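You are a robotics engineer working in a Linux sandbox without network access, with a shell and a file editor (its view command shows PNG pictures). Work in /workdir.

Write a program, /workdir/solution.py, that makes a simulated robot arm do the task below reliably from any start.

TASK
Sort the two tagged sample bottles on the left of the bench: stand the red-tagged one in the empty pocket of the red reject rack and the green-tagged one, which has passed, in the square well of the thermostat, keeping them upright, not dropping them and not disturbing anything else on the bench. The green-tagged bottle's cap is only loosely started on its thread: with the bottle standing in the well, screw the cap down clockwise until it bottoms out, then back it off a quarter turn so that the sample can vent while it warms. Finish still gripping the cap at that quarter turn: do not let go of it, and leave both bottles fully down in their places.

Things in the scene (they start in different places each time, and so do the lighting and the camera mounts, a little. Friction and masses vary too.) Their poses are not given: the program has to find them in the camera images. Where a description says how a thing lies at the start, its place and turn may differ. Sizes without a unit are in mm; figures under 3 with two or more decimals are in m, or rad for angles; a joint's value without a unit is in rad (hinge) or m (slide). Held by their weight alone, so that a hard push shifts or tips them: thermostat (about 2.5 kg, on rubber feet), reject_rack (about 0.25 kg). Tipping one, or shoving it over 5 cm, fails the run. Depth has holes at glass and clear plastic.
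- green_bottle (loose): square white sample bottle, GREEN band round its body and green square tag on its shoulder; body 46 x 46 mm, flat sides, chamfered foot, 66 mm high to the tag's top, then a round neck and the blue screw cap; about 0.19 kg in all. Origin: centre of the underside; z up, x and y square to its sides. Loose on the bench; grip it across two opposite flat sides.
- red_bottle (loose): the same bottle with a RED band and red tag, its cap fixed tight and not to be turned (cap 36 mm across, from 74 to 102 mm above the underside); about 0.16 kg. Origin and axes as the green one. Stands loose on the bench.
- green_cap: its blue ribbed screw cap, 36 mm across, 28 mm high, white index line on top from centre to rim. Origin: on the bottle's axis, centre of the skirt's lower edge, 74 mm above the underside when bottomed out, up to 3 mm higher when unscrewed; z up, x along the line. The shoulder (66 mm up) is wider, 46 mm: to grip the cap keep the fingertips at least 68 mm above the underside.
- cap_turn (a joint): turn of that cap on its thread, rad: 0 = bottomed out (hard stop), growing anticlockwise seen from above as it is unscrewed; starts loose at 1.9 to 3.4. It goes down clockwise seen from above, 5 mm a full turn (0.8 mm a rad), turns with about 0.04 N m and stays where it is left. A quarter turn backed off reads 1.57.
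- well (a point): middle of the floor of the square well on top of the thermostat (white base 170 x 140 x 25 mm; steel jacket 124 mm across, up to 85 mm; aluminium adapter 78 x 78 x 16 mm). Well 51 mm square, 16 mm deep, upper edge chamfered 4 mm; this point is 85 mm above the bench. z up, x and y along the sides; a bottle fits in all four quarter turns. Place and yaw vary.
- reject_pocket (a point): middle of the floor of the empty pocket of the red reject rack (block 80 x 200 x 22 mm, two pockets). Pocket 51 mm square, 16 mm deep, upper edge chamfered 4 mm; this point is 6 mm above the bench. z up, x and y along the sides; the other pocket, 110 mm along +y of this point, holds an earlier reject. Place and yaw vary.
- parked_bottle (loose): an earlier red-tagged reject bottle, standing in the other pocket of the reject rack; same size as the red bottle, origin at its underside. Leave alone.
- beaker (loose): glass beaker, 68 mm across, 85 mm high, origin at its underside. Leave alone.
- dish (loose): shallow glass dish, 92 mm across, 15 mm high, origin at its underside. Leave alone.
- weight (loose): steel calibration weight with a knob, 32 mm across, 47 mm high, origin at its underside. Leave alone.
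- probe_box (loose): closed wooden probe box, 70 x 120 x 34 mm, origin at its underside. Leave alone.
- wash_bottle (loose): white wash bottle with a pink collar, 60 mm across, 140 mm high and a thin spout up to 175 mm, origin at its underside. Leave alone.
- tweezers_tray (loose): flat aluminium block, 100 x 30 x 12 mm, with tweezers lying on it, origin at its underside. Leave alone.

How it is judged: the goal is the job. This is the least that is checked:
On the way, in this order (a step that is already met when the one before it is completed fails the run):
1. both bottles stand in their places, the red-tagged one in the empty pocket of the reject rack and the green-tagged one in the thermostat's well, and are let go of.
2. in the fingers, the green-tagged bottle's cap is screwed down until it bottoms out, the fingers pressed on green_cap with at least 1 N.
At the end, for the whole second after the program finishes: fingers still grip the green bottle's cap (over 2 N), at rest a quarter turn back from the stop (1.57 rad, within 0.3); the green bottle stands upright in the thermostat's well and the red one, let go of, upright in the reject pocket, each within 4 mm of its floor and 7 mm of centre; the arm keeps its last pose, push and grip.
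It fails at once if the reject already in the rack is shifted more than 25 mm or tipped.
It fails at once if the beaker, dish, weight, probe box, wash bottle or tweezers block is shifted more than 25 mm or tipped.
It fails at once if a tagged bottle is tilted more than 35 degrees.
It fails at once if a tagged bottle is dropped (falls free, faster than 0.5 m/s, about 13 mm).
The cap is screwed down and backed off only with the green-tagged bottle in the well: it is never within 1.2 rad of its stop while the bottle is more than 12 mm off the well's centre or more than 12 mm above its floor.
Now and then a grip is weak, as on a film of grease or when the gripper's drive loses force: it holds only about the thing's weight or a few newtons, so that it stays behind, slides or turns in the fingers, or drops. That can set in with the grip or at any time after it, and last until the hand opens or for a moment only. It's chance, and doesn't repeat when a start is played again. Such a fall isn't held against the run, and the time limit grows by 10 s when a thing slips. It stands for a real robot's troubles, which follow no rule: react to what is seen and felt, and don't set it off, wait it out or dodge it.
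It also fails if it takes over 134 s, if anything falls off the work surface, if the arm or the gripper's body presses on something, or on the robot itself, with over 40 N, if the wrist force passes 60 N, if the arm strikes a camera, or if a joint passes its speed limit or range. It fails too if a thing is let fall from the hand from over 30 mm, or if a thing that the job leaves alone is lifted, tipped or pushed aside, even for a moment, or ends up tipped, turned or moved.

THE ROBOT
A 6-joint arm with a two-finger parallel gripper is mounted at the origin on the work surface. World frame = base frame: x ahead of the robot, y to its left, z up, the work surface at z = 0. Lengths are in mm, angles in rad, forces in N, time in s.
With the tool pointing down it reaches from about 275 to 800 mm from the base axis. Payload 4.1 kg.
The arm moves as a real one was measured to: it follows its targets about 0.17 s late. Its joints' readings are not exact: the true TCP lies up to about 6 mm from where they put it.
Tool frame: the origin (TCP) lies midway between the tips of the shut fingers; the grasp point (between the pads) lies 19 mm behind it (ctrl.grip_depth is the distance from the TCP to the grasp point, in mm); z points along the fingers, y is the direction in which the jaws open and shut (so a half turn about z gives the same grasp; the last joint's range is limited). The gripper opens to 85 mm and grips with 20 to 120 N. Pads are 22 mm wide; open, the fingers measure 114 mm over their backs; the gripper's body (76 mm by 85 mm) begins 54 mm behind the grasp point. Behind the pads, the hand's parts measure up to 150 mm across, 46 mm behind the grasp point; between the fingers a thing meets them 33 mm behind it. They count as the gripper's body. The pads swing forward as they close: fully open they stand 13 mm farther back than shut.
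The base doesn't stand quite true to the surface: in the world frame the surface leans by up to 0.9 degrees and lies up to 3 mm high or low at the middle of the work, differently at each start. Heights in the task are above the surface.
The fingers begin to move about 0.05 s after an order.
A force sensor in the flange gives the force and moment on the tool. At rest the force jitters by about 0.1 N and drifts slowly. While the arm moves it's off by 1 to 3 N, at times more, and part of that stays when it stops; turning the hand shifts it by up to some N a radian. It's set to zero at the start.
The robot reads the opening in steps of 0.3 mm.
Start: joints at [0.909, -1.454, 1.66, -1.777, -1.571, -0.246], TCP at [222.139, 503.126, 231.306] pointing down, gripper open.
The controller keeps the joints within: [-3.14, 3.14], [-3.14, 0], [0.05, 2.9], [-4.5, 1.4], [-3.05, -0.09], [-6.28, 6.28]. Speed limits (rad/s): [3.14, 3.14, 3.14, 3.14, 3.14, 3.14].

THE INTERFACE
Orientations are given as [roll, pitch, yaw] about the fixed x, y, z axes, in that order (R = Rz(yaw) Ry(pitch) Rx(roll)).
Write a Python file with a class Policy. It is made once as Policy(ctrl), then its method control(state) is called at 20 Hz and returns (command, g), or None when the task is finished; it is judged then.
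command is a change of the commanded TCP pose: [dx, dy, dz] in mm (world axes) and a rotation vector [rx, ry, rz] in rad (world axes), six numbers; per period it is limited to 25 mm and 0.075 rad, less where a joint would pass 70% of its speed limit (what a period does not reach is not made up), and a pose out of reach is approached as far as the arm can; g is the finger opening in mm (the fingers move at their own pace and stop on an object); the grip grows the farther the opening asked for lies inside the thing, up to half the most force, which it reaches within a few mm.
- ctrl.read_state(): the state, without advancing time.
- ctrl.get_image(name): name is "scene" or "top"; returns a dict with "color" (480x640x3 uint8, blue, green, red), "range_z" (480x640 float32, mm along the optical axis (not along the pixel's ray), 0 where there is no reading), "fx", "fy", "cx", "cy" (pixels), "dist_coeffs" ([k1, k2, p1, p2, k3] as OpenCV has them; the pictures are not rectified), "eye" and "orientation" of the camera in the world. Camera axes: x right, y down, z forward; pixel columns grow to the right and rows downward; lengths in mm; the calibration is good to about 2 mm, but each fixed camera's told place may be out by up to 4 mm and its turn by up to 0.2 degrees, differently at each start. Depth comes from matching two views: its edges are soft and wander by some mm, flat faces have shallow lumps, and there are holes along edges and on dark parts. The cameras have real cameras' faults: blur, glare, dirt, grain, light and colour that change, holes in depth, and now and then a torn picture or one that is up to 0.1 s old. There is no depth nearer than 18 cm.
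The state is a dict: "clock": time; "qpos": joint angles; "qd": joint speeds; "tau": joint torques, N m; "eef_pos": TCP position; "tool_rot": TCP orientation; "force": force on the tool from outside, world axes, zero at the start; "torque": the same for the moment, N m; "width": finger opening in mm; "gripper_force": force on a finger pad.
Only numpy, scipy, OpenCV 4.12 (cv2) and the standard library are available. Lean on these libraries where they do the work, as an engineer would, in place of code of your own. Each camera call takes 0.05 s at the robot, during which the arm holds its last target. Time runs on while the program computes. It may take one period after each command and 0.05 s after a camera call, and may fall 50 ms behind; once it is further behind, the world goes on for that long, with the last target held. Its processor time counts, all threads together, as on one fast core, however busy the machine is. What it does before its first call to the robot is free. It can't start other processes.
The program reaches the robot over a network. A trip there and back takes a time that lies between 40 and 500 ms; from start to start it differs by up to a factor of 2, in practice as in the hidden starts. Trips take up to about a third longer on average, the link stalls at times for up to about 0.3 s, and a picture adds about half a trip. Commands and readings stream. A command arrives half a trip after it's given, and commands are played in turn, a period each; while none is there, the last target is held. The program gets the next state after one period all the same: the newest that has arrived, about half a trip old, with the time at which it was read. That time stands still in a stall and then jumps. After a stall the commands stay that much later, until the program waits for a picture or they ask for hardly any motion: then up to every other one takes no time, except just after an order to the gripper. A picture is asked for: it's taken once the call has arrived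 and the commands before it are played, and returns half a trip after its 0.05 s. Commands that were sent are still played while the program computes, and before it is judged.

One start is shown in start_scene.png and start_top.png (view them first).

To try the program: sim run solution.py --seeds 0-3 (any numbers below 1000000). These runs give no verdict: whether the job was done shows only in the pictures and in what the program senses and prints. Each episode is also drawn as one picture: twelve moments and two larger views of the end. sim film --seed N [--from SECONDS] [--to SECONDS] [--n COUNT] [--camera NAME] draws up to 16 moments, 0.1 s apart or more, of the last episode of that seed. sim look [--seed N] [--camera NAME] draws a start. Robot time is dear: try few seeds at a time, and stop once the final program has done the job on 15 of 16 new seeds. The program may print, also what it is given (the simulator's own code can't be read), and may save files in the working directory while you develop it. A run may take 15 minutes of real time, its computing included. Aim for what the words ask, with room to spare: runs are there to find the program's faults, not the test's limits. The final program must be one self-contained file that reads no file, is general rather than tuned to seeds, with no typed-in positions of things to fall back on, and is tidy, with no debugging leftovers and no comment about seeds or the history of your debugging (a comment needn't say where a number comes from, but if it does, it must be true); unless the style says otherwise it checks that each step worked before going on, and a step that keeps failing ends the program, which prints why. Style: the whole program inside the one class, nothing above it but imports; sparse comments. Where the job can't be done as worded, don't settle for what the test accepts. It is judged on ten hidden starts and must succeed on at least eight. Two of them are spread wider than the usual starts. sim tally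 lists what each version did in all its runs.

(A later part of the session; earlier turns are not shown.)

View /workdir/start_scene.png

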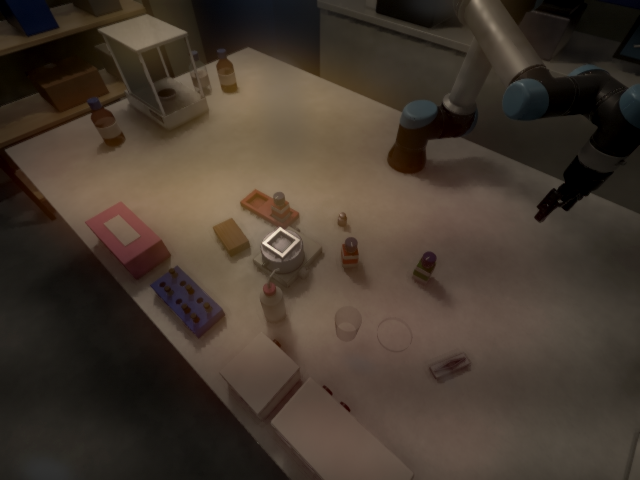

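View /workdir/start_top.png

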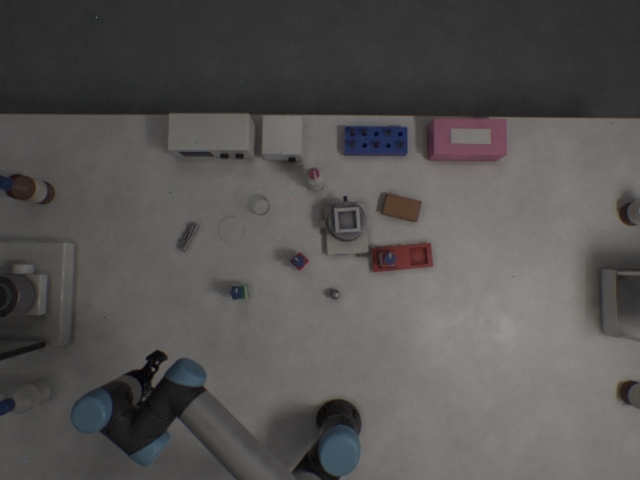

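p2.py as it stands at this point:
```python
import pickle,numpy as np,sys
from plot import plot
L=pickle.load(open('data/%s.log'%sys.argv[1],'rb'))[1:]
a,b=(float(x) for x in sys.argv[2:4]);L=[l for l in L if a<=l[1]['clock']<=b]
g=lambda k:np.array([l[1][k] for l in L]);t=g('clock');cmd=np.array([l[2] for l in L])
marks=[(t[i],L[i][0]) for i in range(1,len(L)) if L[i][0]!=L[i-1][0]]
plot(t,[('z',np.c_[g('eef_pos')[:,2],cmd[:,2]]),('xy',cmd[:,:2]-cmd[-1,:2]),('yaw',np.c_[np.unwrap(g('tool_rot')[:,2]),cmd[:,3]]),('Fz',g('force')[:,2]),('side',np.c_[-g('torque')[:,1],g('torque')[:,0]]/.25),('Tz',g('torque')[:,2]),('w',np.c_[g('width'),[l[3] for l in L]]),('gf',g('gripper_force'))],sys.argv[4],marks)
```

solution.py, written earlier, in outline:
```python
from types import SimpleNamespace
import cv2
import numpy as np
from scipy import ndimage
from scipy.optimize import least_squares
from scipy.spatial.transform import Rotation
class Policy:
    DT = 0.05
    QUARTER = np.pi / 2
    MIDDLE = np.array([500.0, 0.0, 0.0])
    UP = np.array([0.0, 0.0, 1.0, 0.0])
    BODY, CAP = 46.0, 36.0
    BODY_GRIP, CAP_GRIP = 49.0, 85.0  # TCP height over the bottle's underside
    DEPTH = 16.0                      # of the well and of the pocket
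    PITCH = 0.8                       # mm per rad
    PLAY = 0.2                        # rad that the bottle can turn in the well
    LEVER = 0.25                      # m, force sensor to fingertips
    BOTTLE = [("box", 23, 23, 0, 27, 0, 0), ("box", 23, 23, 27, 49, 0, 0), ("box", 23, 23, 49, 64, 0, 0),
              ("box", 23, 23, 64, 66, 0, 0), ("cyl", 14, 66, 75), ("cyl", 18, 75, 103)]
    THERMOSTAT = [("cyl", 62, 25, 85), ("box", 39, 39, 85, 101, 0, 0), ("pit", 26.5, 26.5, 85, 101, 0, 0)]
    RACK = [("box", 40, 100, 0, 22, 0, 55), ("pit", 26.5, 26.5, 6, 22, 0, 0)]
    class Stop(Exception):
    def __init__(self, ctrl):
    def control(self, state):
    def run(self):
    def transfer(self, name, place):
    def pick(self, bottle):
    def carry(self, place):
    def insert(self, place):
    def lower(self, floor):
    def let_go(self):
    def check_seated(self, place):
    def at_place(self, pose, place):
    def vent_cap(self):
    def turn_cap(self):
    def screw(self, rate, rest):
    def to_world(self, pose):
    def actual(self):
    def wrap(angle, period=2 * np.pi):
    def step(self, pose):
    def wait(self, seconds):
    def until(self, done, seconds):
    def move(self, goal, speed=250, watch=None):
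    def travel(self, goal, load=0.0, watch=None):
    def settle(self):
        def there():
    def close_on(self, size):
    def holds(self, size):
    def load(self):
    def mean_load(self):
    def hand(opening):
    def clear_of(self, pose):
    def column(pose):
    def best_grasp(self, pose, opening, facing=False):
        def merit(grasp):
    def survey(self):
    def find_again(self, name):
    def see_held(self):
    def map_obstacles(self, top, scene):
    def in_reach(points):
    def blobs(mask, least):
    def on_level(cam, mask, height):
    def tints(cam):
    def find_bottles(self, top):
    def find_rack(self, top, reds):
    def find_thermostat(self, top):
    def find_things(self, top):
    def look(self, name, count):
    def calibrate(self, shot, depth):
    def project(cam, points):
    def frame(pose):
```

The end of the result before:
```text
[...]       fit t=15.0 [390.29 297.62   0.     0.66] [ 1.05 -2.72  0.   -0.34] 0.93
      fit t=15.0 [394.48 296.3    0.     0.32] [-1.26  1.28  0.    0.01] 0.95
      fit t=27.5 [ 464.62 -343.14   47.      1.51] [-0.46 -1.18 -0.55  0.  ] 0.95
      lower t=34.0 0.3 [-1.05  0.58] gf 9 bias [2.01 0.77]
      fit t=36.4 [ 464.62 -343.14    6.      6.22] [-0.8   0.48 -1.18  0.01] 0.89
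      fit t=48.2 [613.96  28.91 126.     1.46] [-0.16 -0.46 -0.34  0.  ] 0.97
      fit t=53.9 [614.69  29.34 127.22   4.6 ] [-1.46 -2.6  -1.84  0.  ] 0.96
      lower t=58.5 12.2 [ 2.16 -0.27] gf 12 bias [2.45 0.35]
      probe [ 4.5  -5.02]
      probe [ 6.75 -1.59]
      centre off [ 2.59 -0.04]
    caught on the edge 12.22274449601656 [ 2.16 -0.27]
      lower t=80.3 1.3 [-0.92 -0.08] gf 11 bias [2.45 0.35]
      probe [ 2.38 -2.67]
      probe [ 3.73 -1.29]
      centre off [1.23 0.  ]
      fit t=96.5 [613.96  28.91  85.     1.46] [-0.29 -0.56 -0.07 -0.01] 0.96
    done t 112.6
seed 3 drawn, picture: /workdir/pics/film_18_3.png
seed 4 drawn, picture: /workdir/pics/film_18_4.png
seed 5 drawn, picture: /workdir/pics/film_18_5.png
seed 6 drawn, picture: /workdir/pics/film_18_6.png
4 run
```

```bash
cd /workdir; python3 p2.py L17051_9469 6 16 a.png; sim film --seed 6 --from 9 --to 14 --n 12; cat > lib.py <<'E'
import pickle,numpy as np,cv2
np.set_printoptions(precision=2,suppress=True,linewidth=200)
def load(id):
    shots,notes=pickle.load(open('data/%s.im'%id,'rb'))
    for s in shots: s[3]['range_z']=s[3]['range_z'].astype(np.float32)/10
    return shots,notes,pickle.load(open('data/%s.log'%id,'rb'))
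class C:
    def __init__(s,shots): s.shots=shots;s.i=0
    def get_image(s,n):
        x=s.shots[s.i];s.i+=1;assert x[0]==n;return x[3]
def start(Pol,id):
    shots,notes,L=load(id);c=C(shots);P=Pol(c);P.state=L[0][1];P.survey();return P,c,shots,notes,L
E
cat > t4.py <<'E'
from lib import *
from solution import Policy
rows=[]
for id in ['L17051_42744','L17051_9947','L17051_12622','L17051_9469']:
    P,c,shots,notes,L=start(Policy,id);row=[]
    groups=[]
    for i,s in enumerate(shots):
        if groups and groups[-1][1]==s[1] and groups[-1][2]==s[0]: groups[-1][3]+=1
        else: groups.append([i,s[1],s[0],1])
    g=[x for x in groups if x[2]=='scene' and x[0]>5 and np.linalg.norm(shots[x[0]][2][:2]-P.well.pose[:2])<30]
    for i,_,n,k in g:
        c.i=i;cam=P.look(n,k);u,v=P.project(cam,P.well.seen[:3]+[0,0,75])[0].astype(int)
        row.append(cv2.resize((np.clip(cam.color[v-35:v+35,u-22:u+22]*.9,0,1)**.7*255).astype(np.uint8),None,fx=5,fy=5,interpolation=cv2.INTER_CUBIC))
    rows.append(np.hstack((row+[row[0]*0]*8)[:8]))
cv2.imwrite('b.png',np.vstack(rows))
E
python3 t4.py
```

View /workdir/a.png

View /workdir/b.png

```text
picture: /workdir/pics/part_0_6.png
```

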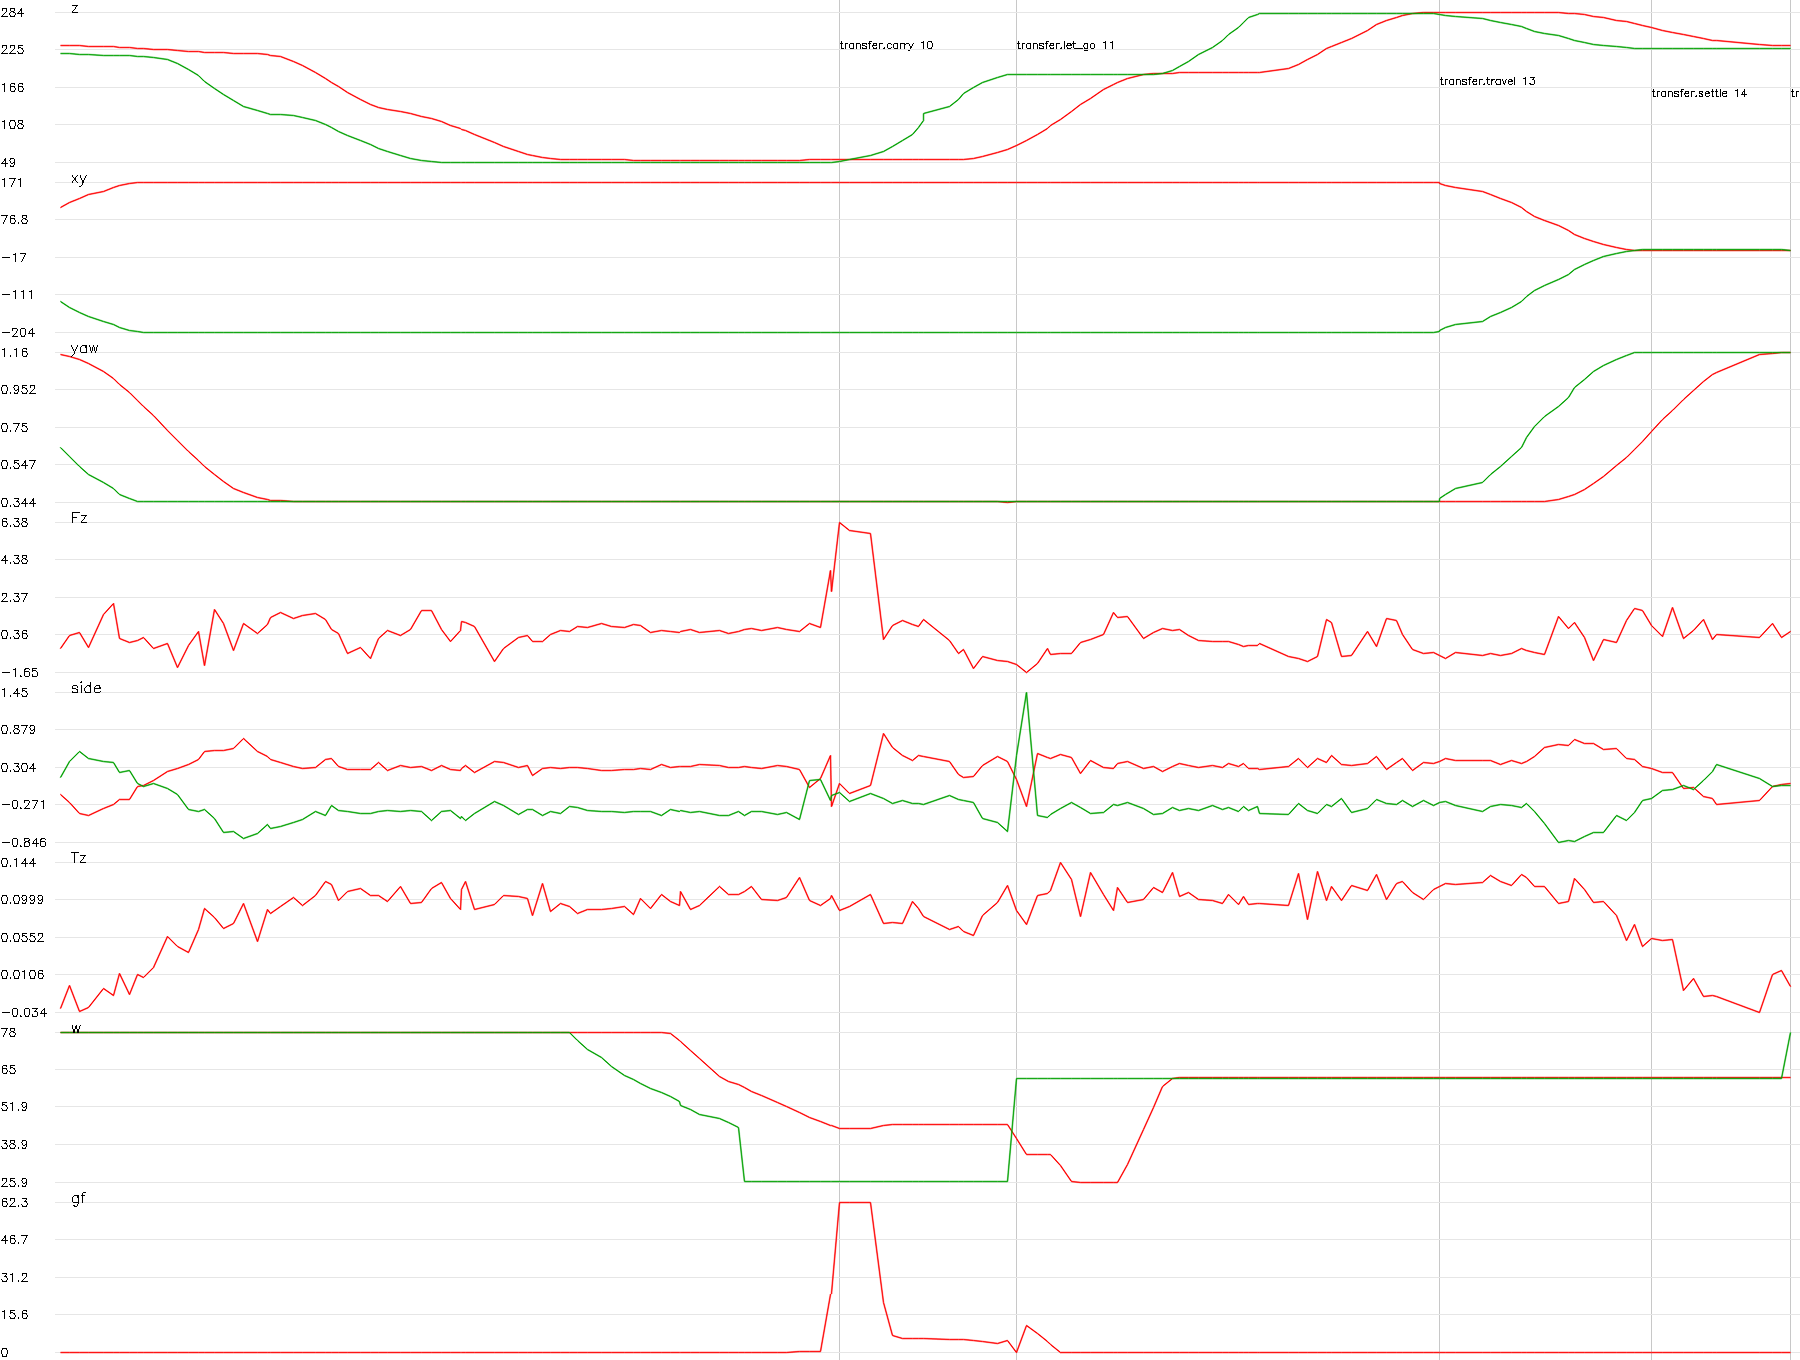

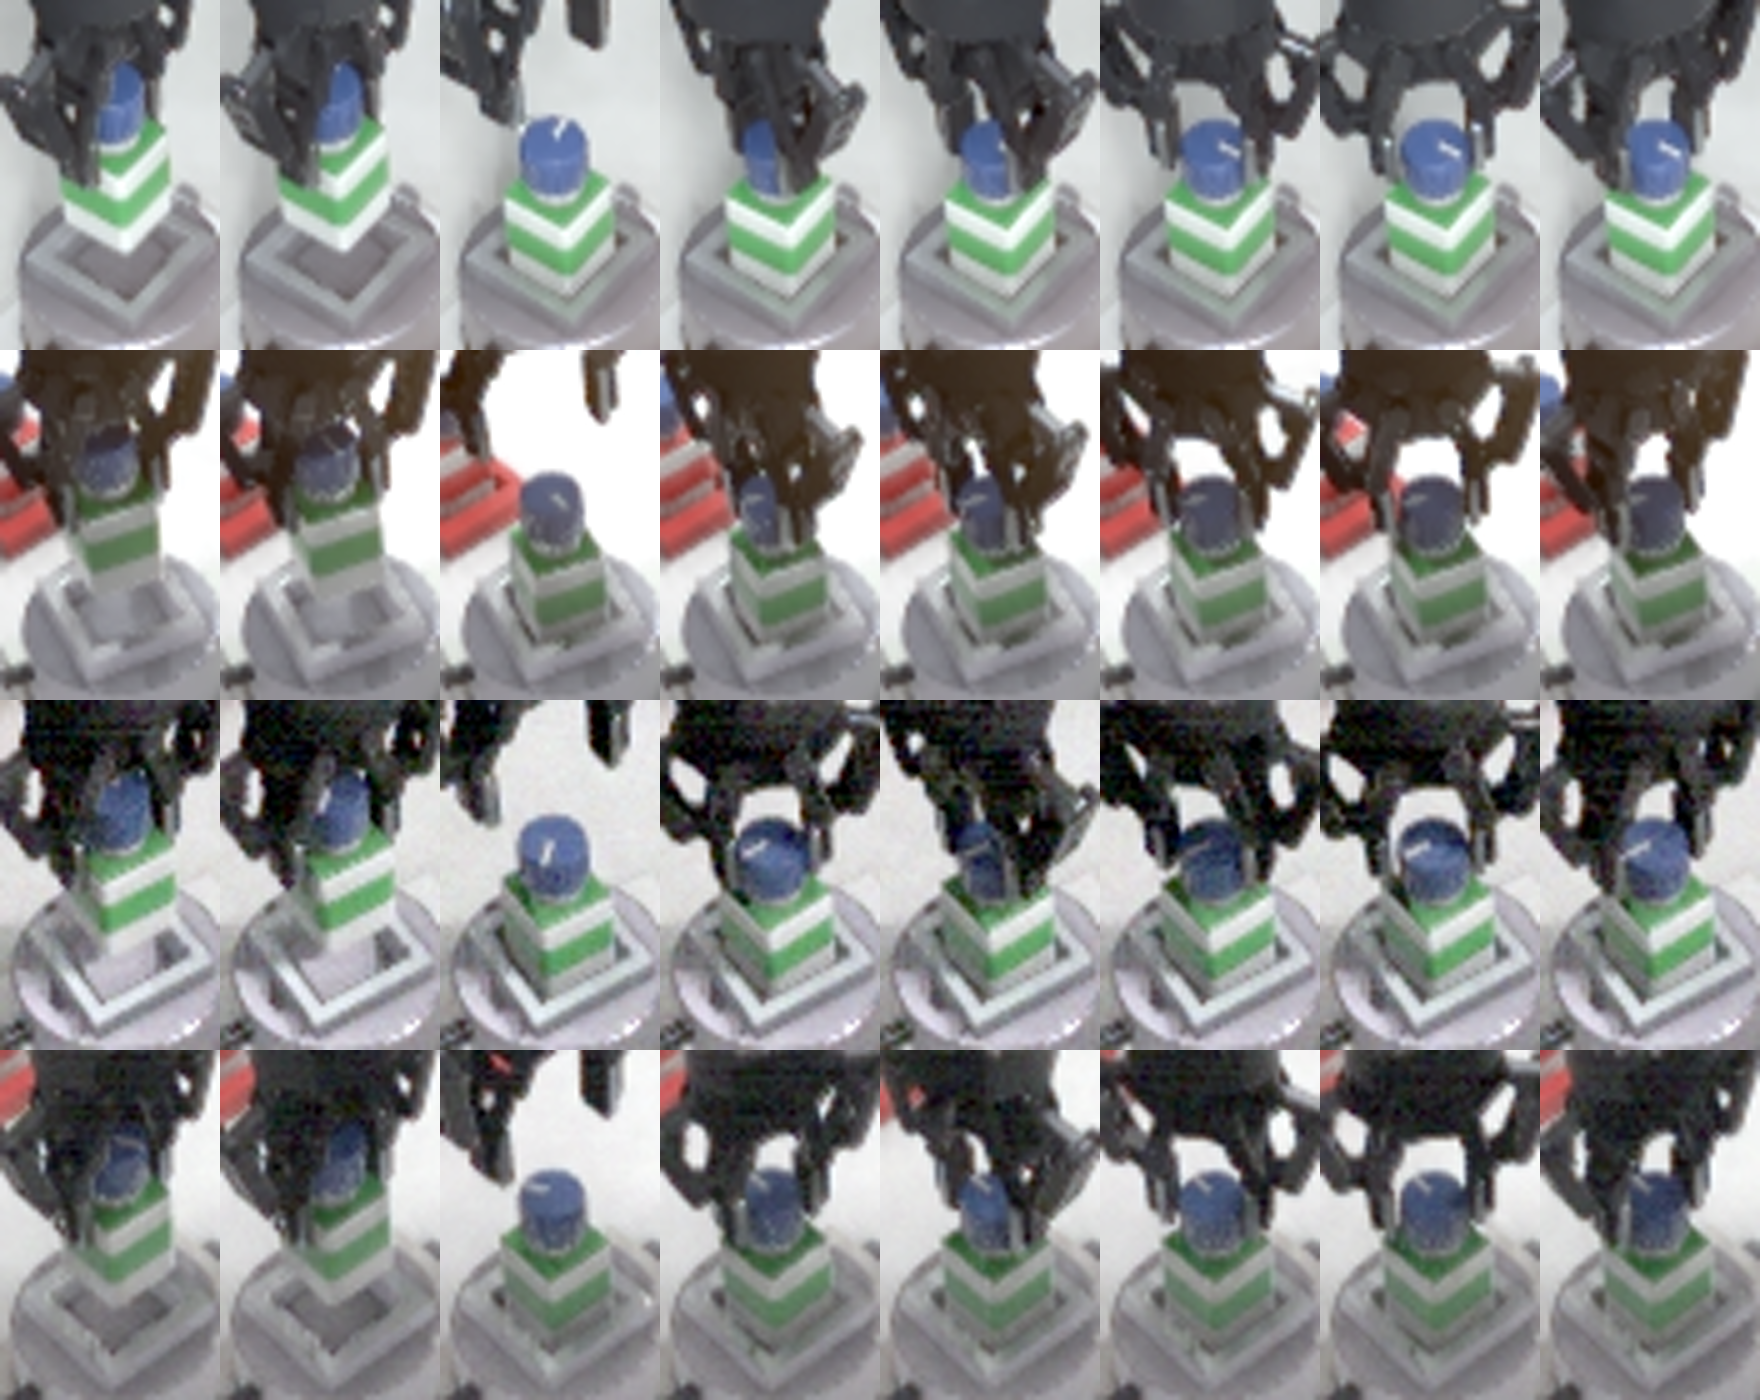

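```bash
cd /workdir; export OMP_NUM_THREADS=1 OPENBLAS_NUM_THREADS=1; cat > t5.py <<'E'
from lib import *
from solution import Policy
def line(P,cam,pose):
    a=np.linspace(0,2*np.pi,90,endpoint=False);r=np.arange(3,15.)
    pts=pose[:3]+np.stack([np.outer(np.cos(a),r),np.outer(np.sin(a),r),np.full((90,12),103.)],-1)
    uv=np.float32(P.project(cam,pts).reshape(90,12,2))
    c=cv2.remap(cam.color,uv[...,0],uv[...,1],cv2.INTER_CUBIC)
    w=(c[...,2]+c[...,1])/2;w=(w-np.median(w,0)).mean(1)
    k=w.argmax();d=P.wrap(a-a[k]);near=abs(d)<.5;ww=np.maximum(w-w[k]/2,0)*near
    return np.array([a[k]+(ww*d).sum()/ww.sum(), w[k], w[abs(d)>.9].max()/w[k]])
for id in ['L17051_42744','L17051_9947','L17051_12622','L17051_9469']:
    P,c,shots,notes,L=start(Policy,id);print(id,'well seen',P.well.seen)
    top0,sc0=P.cams['top'],P.cams['scene']
    for nm,T in (('plain',P.THERMOSTAT),('nojacketside',[("cyl", 62, 25, 45),("cyl", 62, 45, 65),("cyl", 62, 65, 85)]+P.THERMOSTAT[1:]),('cham',P.THERMOSTAT[:2]+[("pit", 29.5, 29.5, 99, 101, 0, 0),("pit", 25.5, 25.5, 85, 99, 0, 0)])):
        print('  ',nm,P.fit(sc0,T,P.well.seen*[1,1,0,1],[0,1,3])[0]-P.well.seen,P.fit(sc0,T,P.well.seen*[1,1,0,1],[0,1,2,3])[0]-P.well.seen*[1,1,0,1], 'top',P.fit(top0,T,P.well.seen*[1,1,0,1]-np.r_[P.shift,0,0],[0,1,3])[0]-P.well.seen+np.r_[P.shift,0,0])
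    groups=[]
    for i,s in enumerate(shots):
        if groups and groups[-1][1]==s[1] and groups[-1][2]==s[0]: groups[-1][3]+=1
        else: groups.append([i,s[1],s[0],1])
    g=[x for x in groups if x[2]=='scene' and x[0]>5 and np.linalg.norm(shots[x[0]][2][:2]-P.well.pose[:2])<30]
    for j,(i,_,n,k) in enumerate(g):
        c.i=i;cam=P.look(n,k);cmd=shots[i][2]
        hang=49 if j<2 else cmd[2]-85
        w=45 if j<2 else 38
        guess=np.r_[cmd[:2],cmd[2]-hang,cmd[3]] if j<2 else P.well.seen
        hand=[(kind, hx + 4, hy, z0-3, z1, x, y) for kind, hx, hy, z0, z1, x, y in P.hand(w)]
        p,s=P.fit(cam,P.BOTTLE,guess,[0,1,2] if j<2 else [0,1,3],[(hand,cmd)] if j<2 else [],rough=True)
        if j<2:
            p2,s2=P.fit(cam,P.BOTTLE,np.r_[p,0],[0,1,2,3,4],[(hand,cmd)]);print('  held',p-guess,p2-np.r_[guess,0],round(s,2))
        else:
            l=line(P,cam,p);print('  ',j,'yaw',cmd[3].round(2),p-P.well.seen,round(s,2),'line',l,'rel',round((l[0]-p[3])%(2*np.pi),2),round(P.wrap(l[0]-p[3],np.pi/2),2))
E
python3 t5.py
```

```text
L17051_42744 well seen [629.1   -5.55  85.     0.09]
   plain [  0.6    0.12 -85.     0.  ] [ 0.43 -0.04 -0.37 -0.  ] top [ -0.5   -0.2  -85.    -0.01]
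   nojacketside [  0.4   -0.15 -85.     0.  ] [ 0.3  -0.22 -0.24  0.  ] top [ -0.17  -0.13 -85.    -0.01]
   cham [  0.53   0.01 -85.    -0.  ] [ 0.37 -0.08 -0.21  0.  ] top [ -0.3   -0.24 -85.    -0.01]
  held [ 0.58  2.82 -2.1   0.  ] [ 0.75  2.06 -1.66  0.03  0.03] 0.96
  held [ 1.13  2.23 -0.94  0.  ] [ 1.37  1.38 -0.78  0.01 -0.02] 0.96
   2 yaw 4.8 [-1.54 -1.3   0.    0.04] 0.95 line [3.49 0.49 0.04] rel 3.36 0.22
   3 yaw -0.13 [-2.27 -0.53  0.    0.07] 0.9 line [0.73 0.07 0.56] rel 0.56 0.56
   4 yaw 0.02 [-1.37 -0.25  0.    0.06] 0.88 line [1.53 0.18 0.08] rel 1.37 -0.2
   5 yaw 0.48 [-1.57 -0.26  0.    0.06] 0.92 line [1.7  0.38 0.03] rel 1.55 -0.02
   6 yaw 0.92 [-1.47 -0.17  0.    0.06] 0.93 line [1.71 0.43 0.04] rel 1.56 -0.01
   7 yaw 1.38 [-1.54 -0.06  0.    0.06] 0.92 line [1.71 0.46 0.04] rel 1.55 -0.02
L17051_9947 well seen [569.87 -42.27  85.     1.15]
   plain [  1.25   0.13 -85.    -0.  ] [ 0.85 -0.33 -0.95  0.  ] top [ -1.59  -0.46 -85.    -0.01]
   nojacketside [  1.35   0.15 -85.     0.  ] [ 1.01 -0.23 -0.89  0.  ] top [ -1.49  -0.64 -85.    -0.  ]
   cham [  0.85  -0.01 -85.    -0.  ] [ 0.62 -0.33 -0.76  0.  ] top [ -1.18  -0.73 -85.    -0.  ]
  held [-2.76 -2.56 -2.92  0.  ] [-2.5  -1.3  -3.31 -0.02 -0.03] 0.97
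  held [-1.39  0.92 -2.94  0.  ] [-0.68  2.69 -3.56 -0.02  0.04] 0.97
   2 yaw 4.29 [-0.43 -0.64  0.   -0.02] 0.96 line [1.58 0.2  0.2 ] rel 0.45 0.45
   3 yaw -0.04 [-0.06  0.01  0.    0.02] 0.91 line [5.65 0.17 0.12] rel 4.48 -0.23
   4 yaw 0.02 [0.05 0.03 0.   0.03] 0.87 line [5.78 0.19 0.09] rel 4.6 -0.11
   5 yaw 0.48 [0.81 0.43 0.   0.04] 0.9 line [5.69 0.14 0.06] rel 4.5 -0.21
   6 yaw 0.92 [0.72 0.38 0.   0.03] 0.89 line [5.71 0.15 0.07] rel 4.53 -0.18
   7 yaw 1.38 [0.89 0.3  0.   0.04] 0.93 line [5.65 0.13 0.15] rel 4.46 -0.25
L17051_12622 well seen [671.35  14.71  85.     1.36]
   plain [  0.78   0.33 -85.     0.  ] [ 0.54 -0.03 -0.61  0.  ] top [ -0.53  -0.61 -85.    -0.01]
   nojacketside [  0.68  -0.13 -85.    -0.  ] [ 0.47 -0.2  -0.61  0.  ] top [  0.23  -0.65 -85.    -0.  ]
   cham [  0.57  -0.24 -85.     0.  ] [ 0.24 -0.5  -0.69  0.  ] top [ -0.38  -0.82 -85.    -0.  ]
  held [ 0.75  0.61 -1.42  0.  ] [ 0.81  1.1  -1.7   0.02 -0.01] 0.97
  held [-0.03 -1.09 -2.02  0.  ] [ 0.52 -0.41 -2.1   0.03  0.01] 0.96
   2 yaw 4.5 [-0.72 -0.69  0.    0.01] 0.92 line [0.5  0.45 0.09] rel 5.42 0.7
   3 yaw 0.98 [ 0.38 -0.67  0.    0.11] 0.85 line [6.   0.44 0.22] rel 4.53 -0.18
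   4 yaw 0.02 [-0.22  0.38  0.    0.1 ] 0.88 line [5.98 0.18 0.26] rel 4.52 -0.19
   5 yaw 0.48 [-0.03  0.38  0.    0.09] 0.85 line [5.95 0.18 0.1 ] rel 4.5 -0.21
   6 yaw 0.92 [0.67 0.21 0.   0.1 ] 0.83 line [6.   0.48 0.28] rel 4.55 -0.16
   7 yaw 1.38 [ 0.35 -0.    0.    0.09] 0.87 line [6.02 0.36 0.13] rel 4.57 -0.14
L17051_9469 well seen [614.05  28.91  85.     1.46]
   plain [  1.26   0.05 -85.    -0.  ] [ 1.27  0.04 -0.02 -0.01] top [ -1.44   0.04 -85.     0.01]
   nojacketside [  1.42   0.23 -85.    -0.01] [ 1.39  0.24 -0.08 -0.01] top [ -1.22  -0.2  -85.     0.01]
   cham [  1.03  -0.14 -85.    -0.  ] [ 1.1  -0.09  0.12 -0.  ] top [ -0.92  -0.   -85.    -0.  ]
  held [ 1.87  0.3  -0.26  0.  ] [ 2.02  0.25 -0.44 -0.    0.  ] 0.97
  held [ 1.32 -1.44 -0.5   0.  ] [ 1.44 -1.57 -0.51  0.01 -0.  ] 0.97
   2 yaw 4.6 [-0.29 -0.5   0.   -0.02] 0.96 line [4.84 0.22 0.14] rel 3.4 0.26
   3 yaw 1.19 [-0.13 -1.63  0.    0.03] 0.89 line [4.47 0.26 0.11] rel 2.98 -0.17
   4 yaw 0.02 [0.31 0.8  0.   0.05] 0.89 line [4.45 0.21 0.17] rel 2.94 -0.2
   5 yaw 0.48 [0.16 0.69 0.   0.04] 0.87 line [4.46 0.23 0.06] rel 2.96 -0.18
   6 yaw 0.92 [0.25 0.96 0.   0.03] 0.85 line [4.46 0.25 0.09] rel 2.98 -0.16
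   7 yaw 1.38 [0.61 0.57 0.   0.03] 0.91 line [4.43 0.22 0.17] rel 2.94 -0.2
```

```bash
cd /workdir; cat > t6.py <<'E'
from lib import *
for id in ['L17051_42744','L17051_9947','L17051_12622','L17051_9469']:
    L=[l for l in pickle.load(open('data/%s.log'%id,'rb')) if 'turn_cap' in l[0] and l[1]['gripper_force']>8]
    yaw=np.unwrap([l[1]['tool_rot'][2] for l in L]);tz=np.array([l[1]['torque'][2] for l in L]);k=yaw.argmin()
    i=np.argmax(tz>np.median(tz[:k])+.12)
    print(id,'felt at',yaw[0]-yaw[i],'slip',yaw[i]-yaw[k],'cmd min',min(l[2][3] for l in L)-yaw[k],'back',yaw[-1]-yaw[k])
    print(np.array([(yaw-yaw[k])[i-4:k+24:2],tz[i-4:k+24:2]]))
E
python3 t6.py; python3 p2.py L17051_9947 84 95 a.png
```

View /workdir/a.png

```text
L17051_42744 felt at 3.5203066165318875 slip 0.3792906535060785 cmd min -0.00032180923111413406 back 1.7703530436460277
[[ 0.51  0.44  0.38  0.32  0.25  0.21  0.15  0.09  0.04  0.01  0.    0.    0.    0.    0.    0.03  0.08  0.16  0.24  0.31  0.38  0.44  0.51  0.57  0.66  0.73]
 [ 0.03  0.03  0.19  0.61  0.55  0.56  0.59  0.54  0.44  0.54  0.46  0.48  0.5   0.52  0.41  0.05 -0.02 -0.01 -0.05 -0.06 -0.06 -0.06 -0.07 -0.05 -0.07 -0.05]]
L17051_9947 felt at 3.4655126517894033 slip 0.344158021390242 cmd min -0.0003458687436641572 back 1.7700853417834617
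[[ 0.47  0.41  0.34  0.28  0.22  0.16  0.1   0.04  0.02  0.01  0.    0.    0.    0.    0.    0.01  0.05  0.11  0.16  0.23  0.31  0.38  0.47  0.54  0.6   0.68  0.74]
 [-0.05  0.05  0.25  0.4   0.54  0.54  0.47  0.54  0.55  0.54  0.61  0.5   0.51  0.53  0.52  0.37 -0.11 -0.11 -0.14 -0.14 -0.15 -0.16 -0.14 -0.13 -0.14 -0.14 -0.14]]
L17051_12622 felt at 2.4554370540489763 slip 0.3340281998399752 cmd min -0.0005267924030938342 back 1.7701489573950033
[[ 0.45  0.39  0.33  0.28  0.22  0.16  0.09  0.04  0.02  0.01  0.    0.    0.    0.    0.01  0.04  0.09  0.18  0.24  0.31  0.38  0.45  0.5   0.58  0.66]
 [-0.09 -0.09  0.2   0.43  0.34  0.38  0.37  0.34  0.33  0.28  0.35  0.37  0.37  0.36  0.21 -0.15 -0.18 -0.22 -0.18 -0.19 -0.18 -0.22 -0.19 -0.15 -0.17]]
L17051_9469 felt at 1.9556048420425411 slip 0.6239698311805639 cmd min -0.00041462195131791724 back 1.7698917189426855
[[0.76 0.7  0.62 0.57 0.52 0.46 0.39 0.33 0.28 0.24 0.18 0.09 0.05 0.02 0.01 0.   0.   0.   0.   0.   0.03 0.08 0.15 0.23 0.28 0.36 0.39 0.46 0.55 0.6 ]
 [0.16 0.19 0.22 0.2  0.23 0.32 0.39 0.64 0.77 0.83 0.81 0.76 0.87 0.82 0.74 0.84 0.82 0.83 0.84 0.73 0.37 0.2  0.19 0.15 0.16 0.14 0.13 0.12 0.1  0.11]]
```

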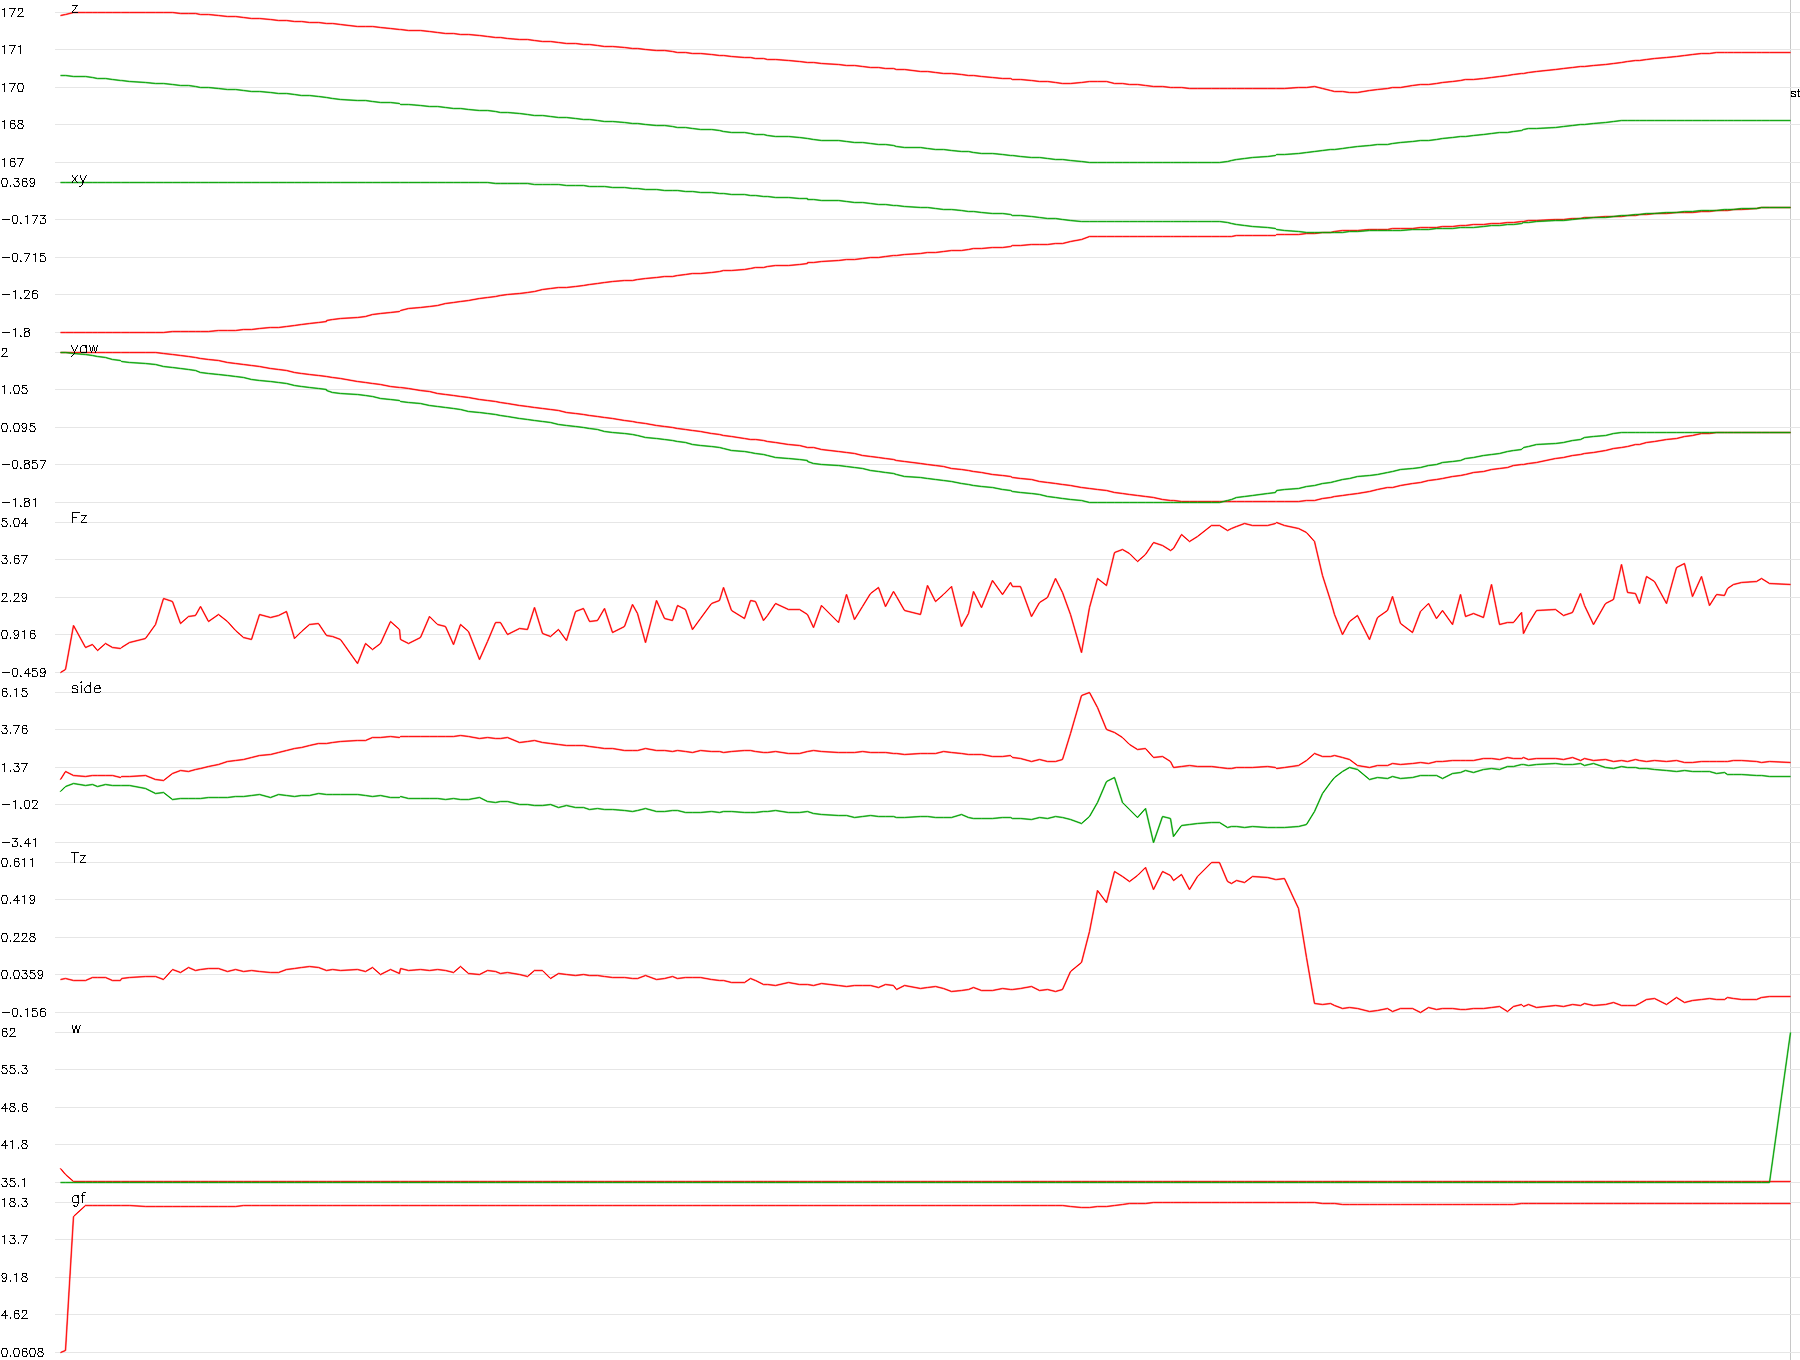

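```bash
cd /workdir; export OMP_NUM_THREADS=1 OPENBLAS_NUM_THREADS=1; cat > t7.py <<'E'
from lib import *
from solution import Policy
def line(P,cam,pose,zs,R=(2,16)):
    a=np.linspace(0,2*np.pi,120,endpoint=False);r=np.arange(*R)*1.;best=None
    for z in zs:
        pts=pose[:3]+np.stack([np.outer(np.cos(a),r),np.outer(np.sin(a),r),np.full((120,len(r)),z)],-1)
        uv=np.float32(P.project(cam,pts).reshape(120,-1,2))
        c=cv2.remap(cam.color,uv[...,0],uv[...,1],cv2.INTER_CUBIC)
        w=(c[...,2]+c[...,1])/2;w=w.mean(1);w-=np.median(w)
        k=w.argmax();d=P.wrap(a-a[k]);near=abs(d)<.5;ww=np.maximum(w-w[k]*.7,0)*near
        o=np.array([a[k]+(ww*d).sum()/ww.sum(), w[k], z])
        if best is None or o[1]>best[1]: best=o
    return best
tiles=[]
for id in ['L17051_42744','L17051_9947','L17051_12622','L17051_9469']:
    P,c,shots,notes,L=start(Policy,id);print(id,'well seen',P.well.seen,len(shots))
    g=P.bottles['green'];top=P.cams['top'];pt=P.fit(top,P.BOTTLE,g.pose,[0,1,3])[0];ps=P.fit(P.cams['scene'],P.BOTTLE,g.seen,[0,1,3])[0]
    print('  start',[(round((line(P,cm,p,[z])[0]-g.pose[3])%(np.pi/2),2)) for cm,p,z in((top,pt,104),(P.cams['scene'],ps,103),(P.cams['scene'],ps,104.5))])
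    groups=[]
    for i,s in enumerate(shots):
        if groups and groups[-1][1]==s[1] and groups[-1][2]==s[0]: groups[-1][3]+=1
        else: groups.append([i,s[1],s[0],1])
    g=[x for x in groups if x[2]=='scene' and x[0]>5 and np.linalg.norm(shots[x[0]][2][:2]-P.well.pose[:2])<30]
    row=[]
    for j,(i,_,n,k) in enumerate(g[2:]+groups[-2:]):
        c.i=i;cam=P.look(n,k);cmd=shots[i][2]
        p,s=P.fit(cam,P.BOTTLE,P.well.seen,[0,1,3],rough=True)
        print('  ',j,n,cmd[3].round(2),(p-P.well.seen),'line-well',np.array([line(P,cam,p,[z])[0]-P.well.seen[3] for z in(103,104,105,106)])%(np.pi/2),line(P,cam,p,np.arange(101,108,.5)))
        X,Y=np.meshgrid(np.arange(-25,25,.25),np.arange(25,-25,-.25));R=P.frame(P.well.seen)
        uv=np.float32(P.project(cam,p[:3]+np.stack([X,Y,X*0+103],-1).reshape(-1,3)@R.T).reshape(200,200,2))
        im=(cv2.remap(cam.color,uv[...,0],uv[...,1],cv2.INTER_CUBIC).clip(0,1)**.7*255).astype(np.uint8);cv2.circle(im,(100,100),72,(0,0,255));cv2.circle(im,(100,100),2,(0,0,255));row.append(im)
    tiles.append(np.hstack(row))
cv2.imwrite('a.png',np.vstack(tiles))
E
python3 t7.py
```

View /workdir/a.png

```text
L17051_42744 well seen [629.1   -5.55  85.     0.09] 32
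  start [np.float64(0.3), np.float64(0.25), np.float64(0.3)]
   0 scene 4.8 [-1.54 -1.3   0.    0.04] line-well [0.26 0.22 0.18 0.14] [  3.41   0.48 105.  ]
   1 scene -0.13 [-2.27 -0.53  0.    0.07] line-well [0.66 0.63 0.59 0.55] [  0.82   0.08 101.  ]
   2 scene 0.02 [-1.37 -0.25  0.    0.06] line-well [1.42 1.37 1.33 1.28] [  1.31   0.19 107.5 ]
   3 scene 0.48 [-1.57 -0.26  0.    0.06] line-well [0.04 1.54 1.48 1.42] [  1.77   0.35 102.  ]
   4 scene 0.92 [-1.47 -0.17  0.    0.06] line-well [0.05 1.56 1.49 1.43] [  1.78   0.41 102.  ]
   5 scene 1.38 [-1.54 -0.06  0.    0.06] line-well [0.04 1.55 1.49 1.43] [  1.78   0.45 102.  ]
   6 scene 1.15 [-1.27 -0.21  0.    0.06] line-well [0.07 0.   1.51 1.45] [  1.8    0.48 102.  ]
   7 top 1.15 [-2.8  -5.31  0.    0.04] line-well [0.1  0.11 0.11 0.12] [  1.75   0.44 101.  ]
L17051_9947 well seen [569.87 -42.27  85.     1.15] 32
  start [np.float64(0.14), np.float64(0.1), np.float64(0.22)]
   0 scene 4.29 [-0.43 -0.64  0.   -0.02] line-well [0.4  0.33 0.28 0.23] [  1.46   0.18 104.5 ]
   1 scene -0.04 [-0.06  0.01  0.    0.02] line-well [1.38 1.48 0.02 0.12] [  5.72   0.16 103.5 ]
   2 scene 0.02 [0.05 0.03 0.   0.03] line-well [1.5  0.03 0.13 0.23] [  4.19   0.21 107.5 ]
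   3 scene 0.48 [0.81 0.43 0.   0.04] line-well [1.42 1.53 0.07 0.17] [  3.93   0.15 107.5 ]
   4 scene 0.92 [0.72 0.38 0.   0.03] line-well [1.43 1.55 0.08 0.18] [  3.94   0.15 107.5 ]
   5 scene 1.38 [0.89 0.3  0.   0.04] line-well [1.41 1.55 0.09 0.2 ] [  3.99   0.17 107.5 ]
   6 scene 1.15 [0.19 0.06 0.   0.02] line-well [1.46 1.57 0.09 0.19] [  5.75   0.37 103.  ]
   7 top 1.15 [-1.12  0.86  0.    0.01] line-well [1.52 1.53 1.53 1.54] [  5.84   0.39 107.5 ]
L17051_12622 well seen [671.35  14.71  85.     1.36] 32
  start [np.float64(0.73), np.float64(0.6), np.float64(0.68)]
   0 scene 4.5 [-0.72 -0.69  0.    0.01] line-well [0.72 0.75 0.77 0.79] [  0.54   0.44 104.  ]
   1 scene 0.98 [ 0.38 -0.67  0.    0.11] line-well [1.5  0.01 0.08 0.15] [  6.15   0.46 105.  ]
   2 scene 0.02 [-0.22  0.38  0.    0.1 ] line-well [1.48 1.55 0.05 0.12] [  5.98   0.19 103.  ]
   3 scene 0.48 [-0.03  0.38  0.    0.09] line-well [1.46 1.53 0.04 0.12] [  6.08   0.17 104.5 ]
   4 scene 0.92 [0.67 0.21 0.   0.1 ] line-well [1.51 0.01 0.09 0.16] [  6.16   0.49 105.  ]
   5 scene 1.38 [ 0.35 -0.    0.    0.09] line-well [1.52 0.03 0.11 0.18] [  6.14   0.35 104.5 ]
   6 scene 1.16 [0.41 0.28 0.   0.09] line-well [1.49 1.57 0.07 0.15] [  6.07   0.45 104.  ]
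   7 top 1.16 [-3.22  2.33  0.    0.09] line-well [1.53 1.53 1.53 1.53] [  6.03   0.37 107.5 ]
L17051_9469 well seen [614.05  28.91  85.     1.46] 36
  start [np.float64(0.57), np.float64(0.74), np.float64(0.65)]
   0 scene 4.6 [-0.29 -0.5   0.   -0.02] line-well [0.25 0.32 0.39 0.47] [  5.11   0.23 106.5 ]
   1 scene 1.19 [-0.13 -1.63  0.    0.03] line-well [1.44 1.48 1.52 1.57] [  4.55   0.27 105.  ]
   2 scene 0.02 [0.31 0.8  0.   0.05] line-well [1.42 1.46 1.5  1.54] [  4.63   0.24 107.5 ]
   3 scene 0.48 [0.16 0.69 0.   0.04] line-well [1.43 1.47 1.51 1.56] [  4.66   0.27 107.5 ]
   4 scene 0.92 [0.25 0.96 0.   0.03] line-well [1.43 1.47 1.52 1.56] [  4.66   0.27 107.5 ]
   5 scene 1.38 [0.61 0.57 0.   0.03] line-well [1.4  1.45 1.49 1.53] [  4.51   0.24 105.  ]
   6 scene 1.15 [0.19 0.67 0.   0.04] line-well [1.44 1.48 1.53 0.01] [  4.6    0.42 106.  ]
   7 top 1.15 [-3.21  0.88  0.    0.12] line-well [1.54 1.53 1.53 1.52] [  4.57   0.44 103.  ]
```

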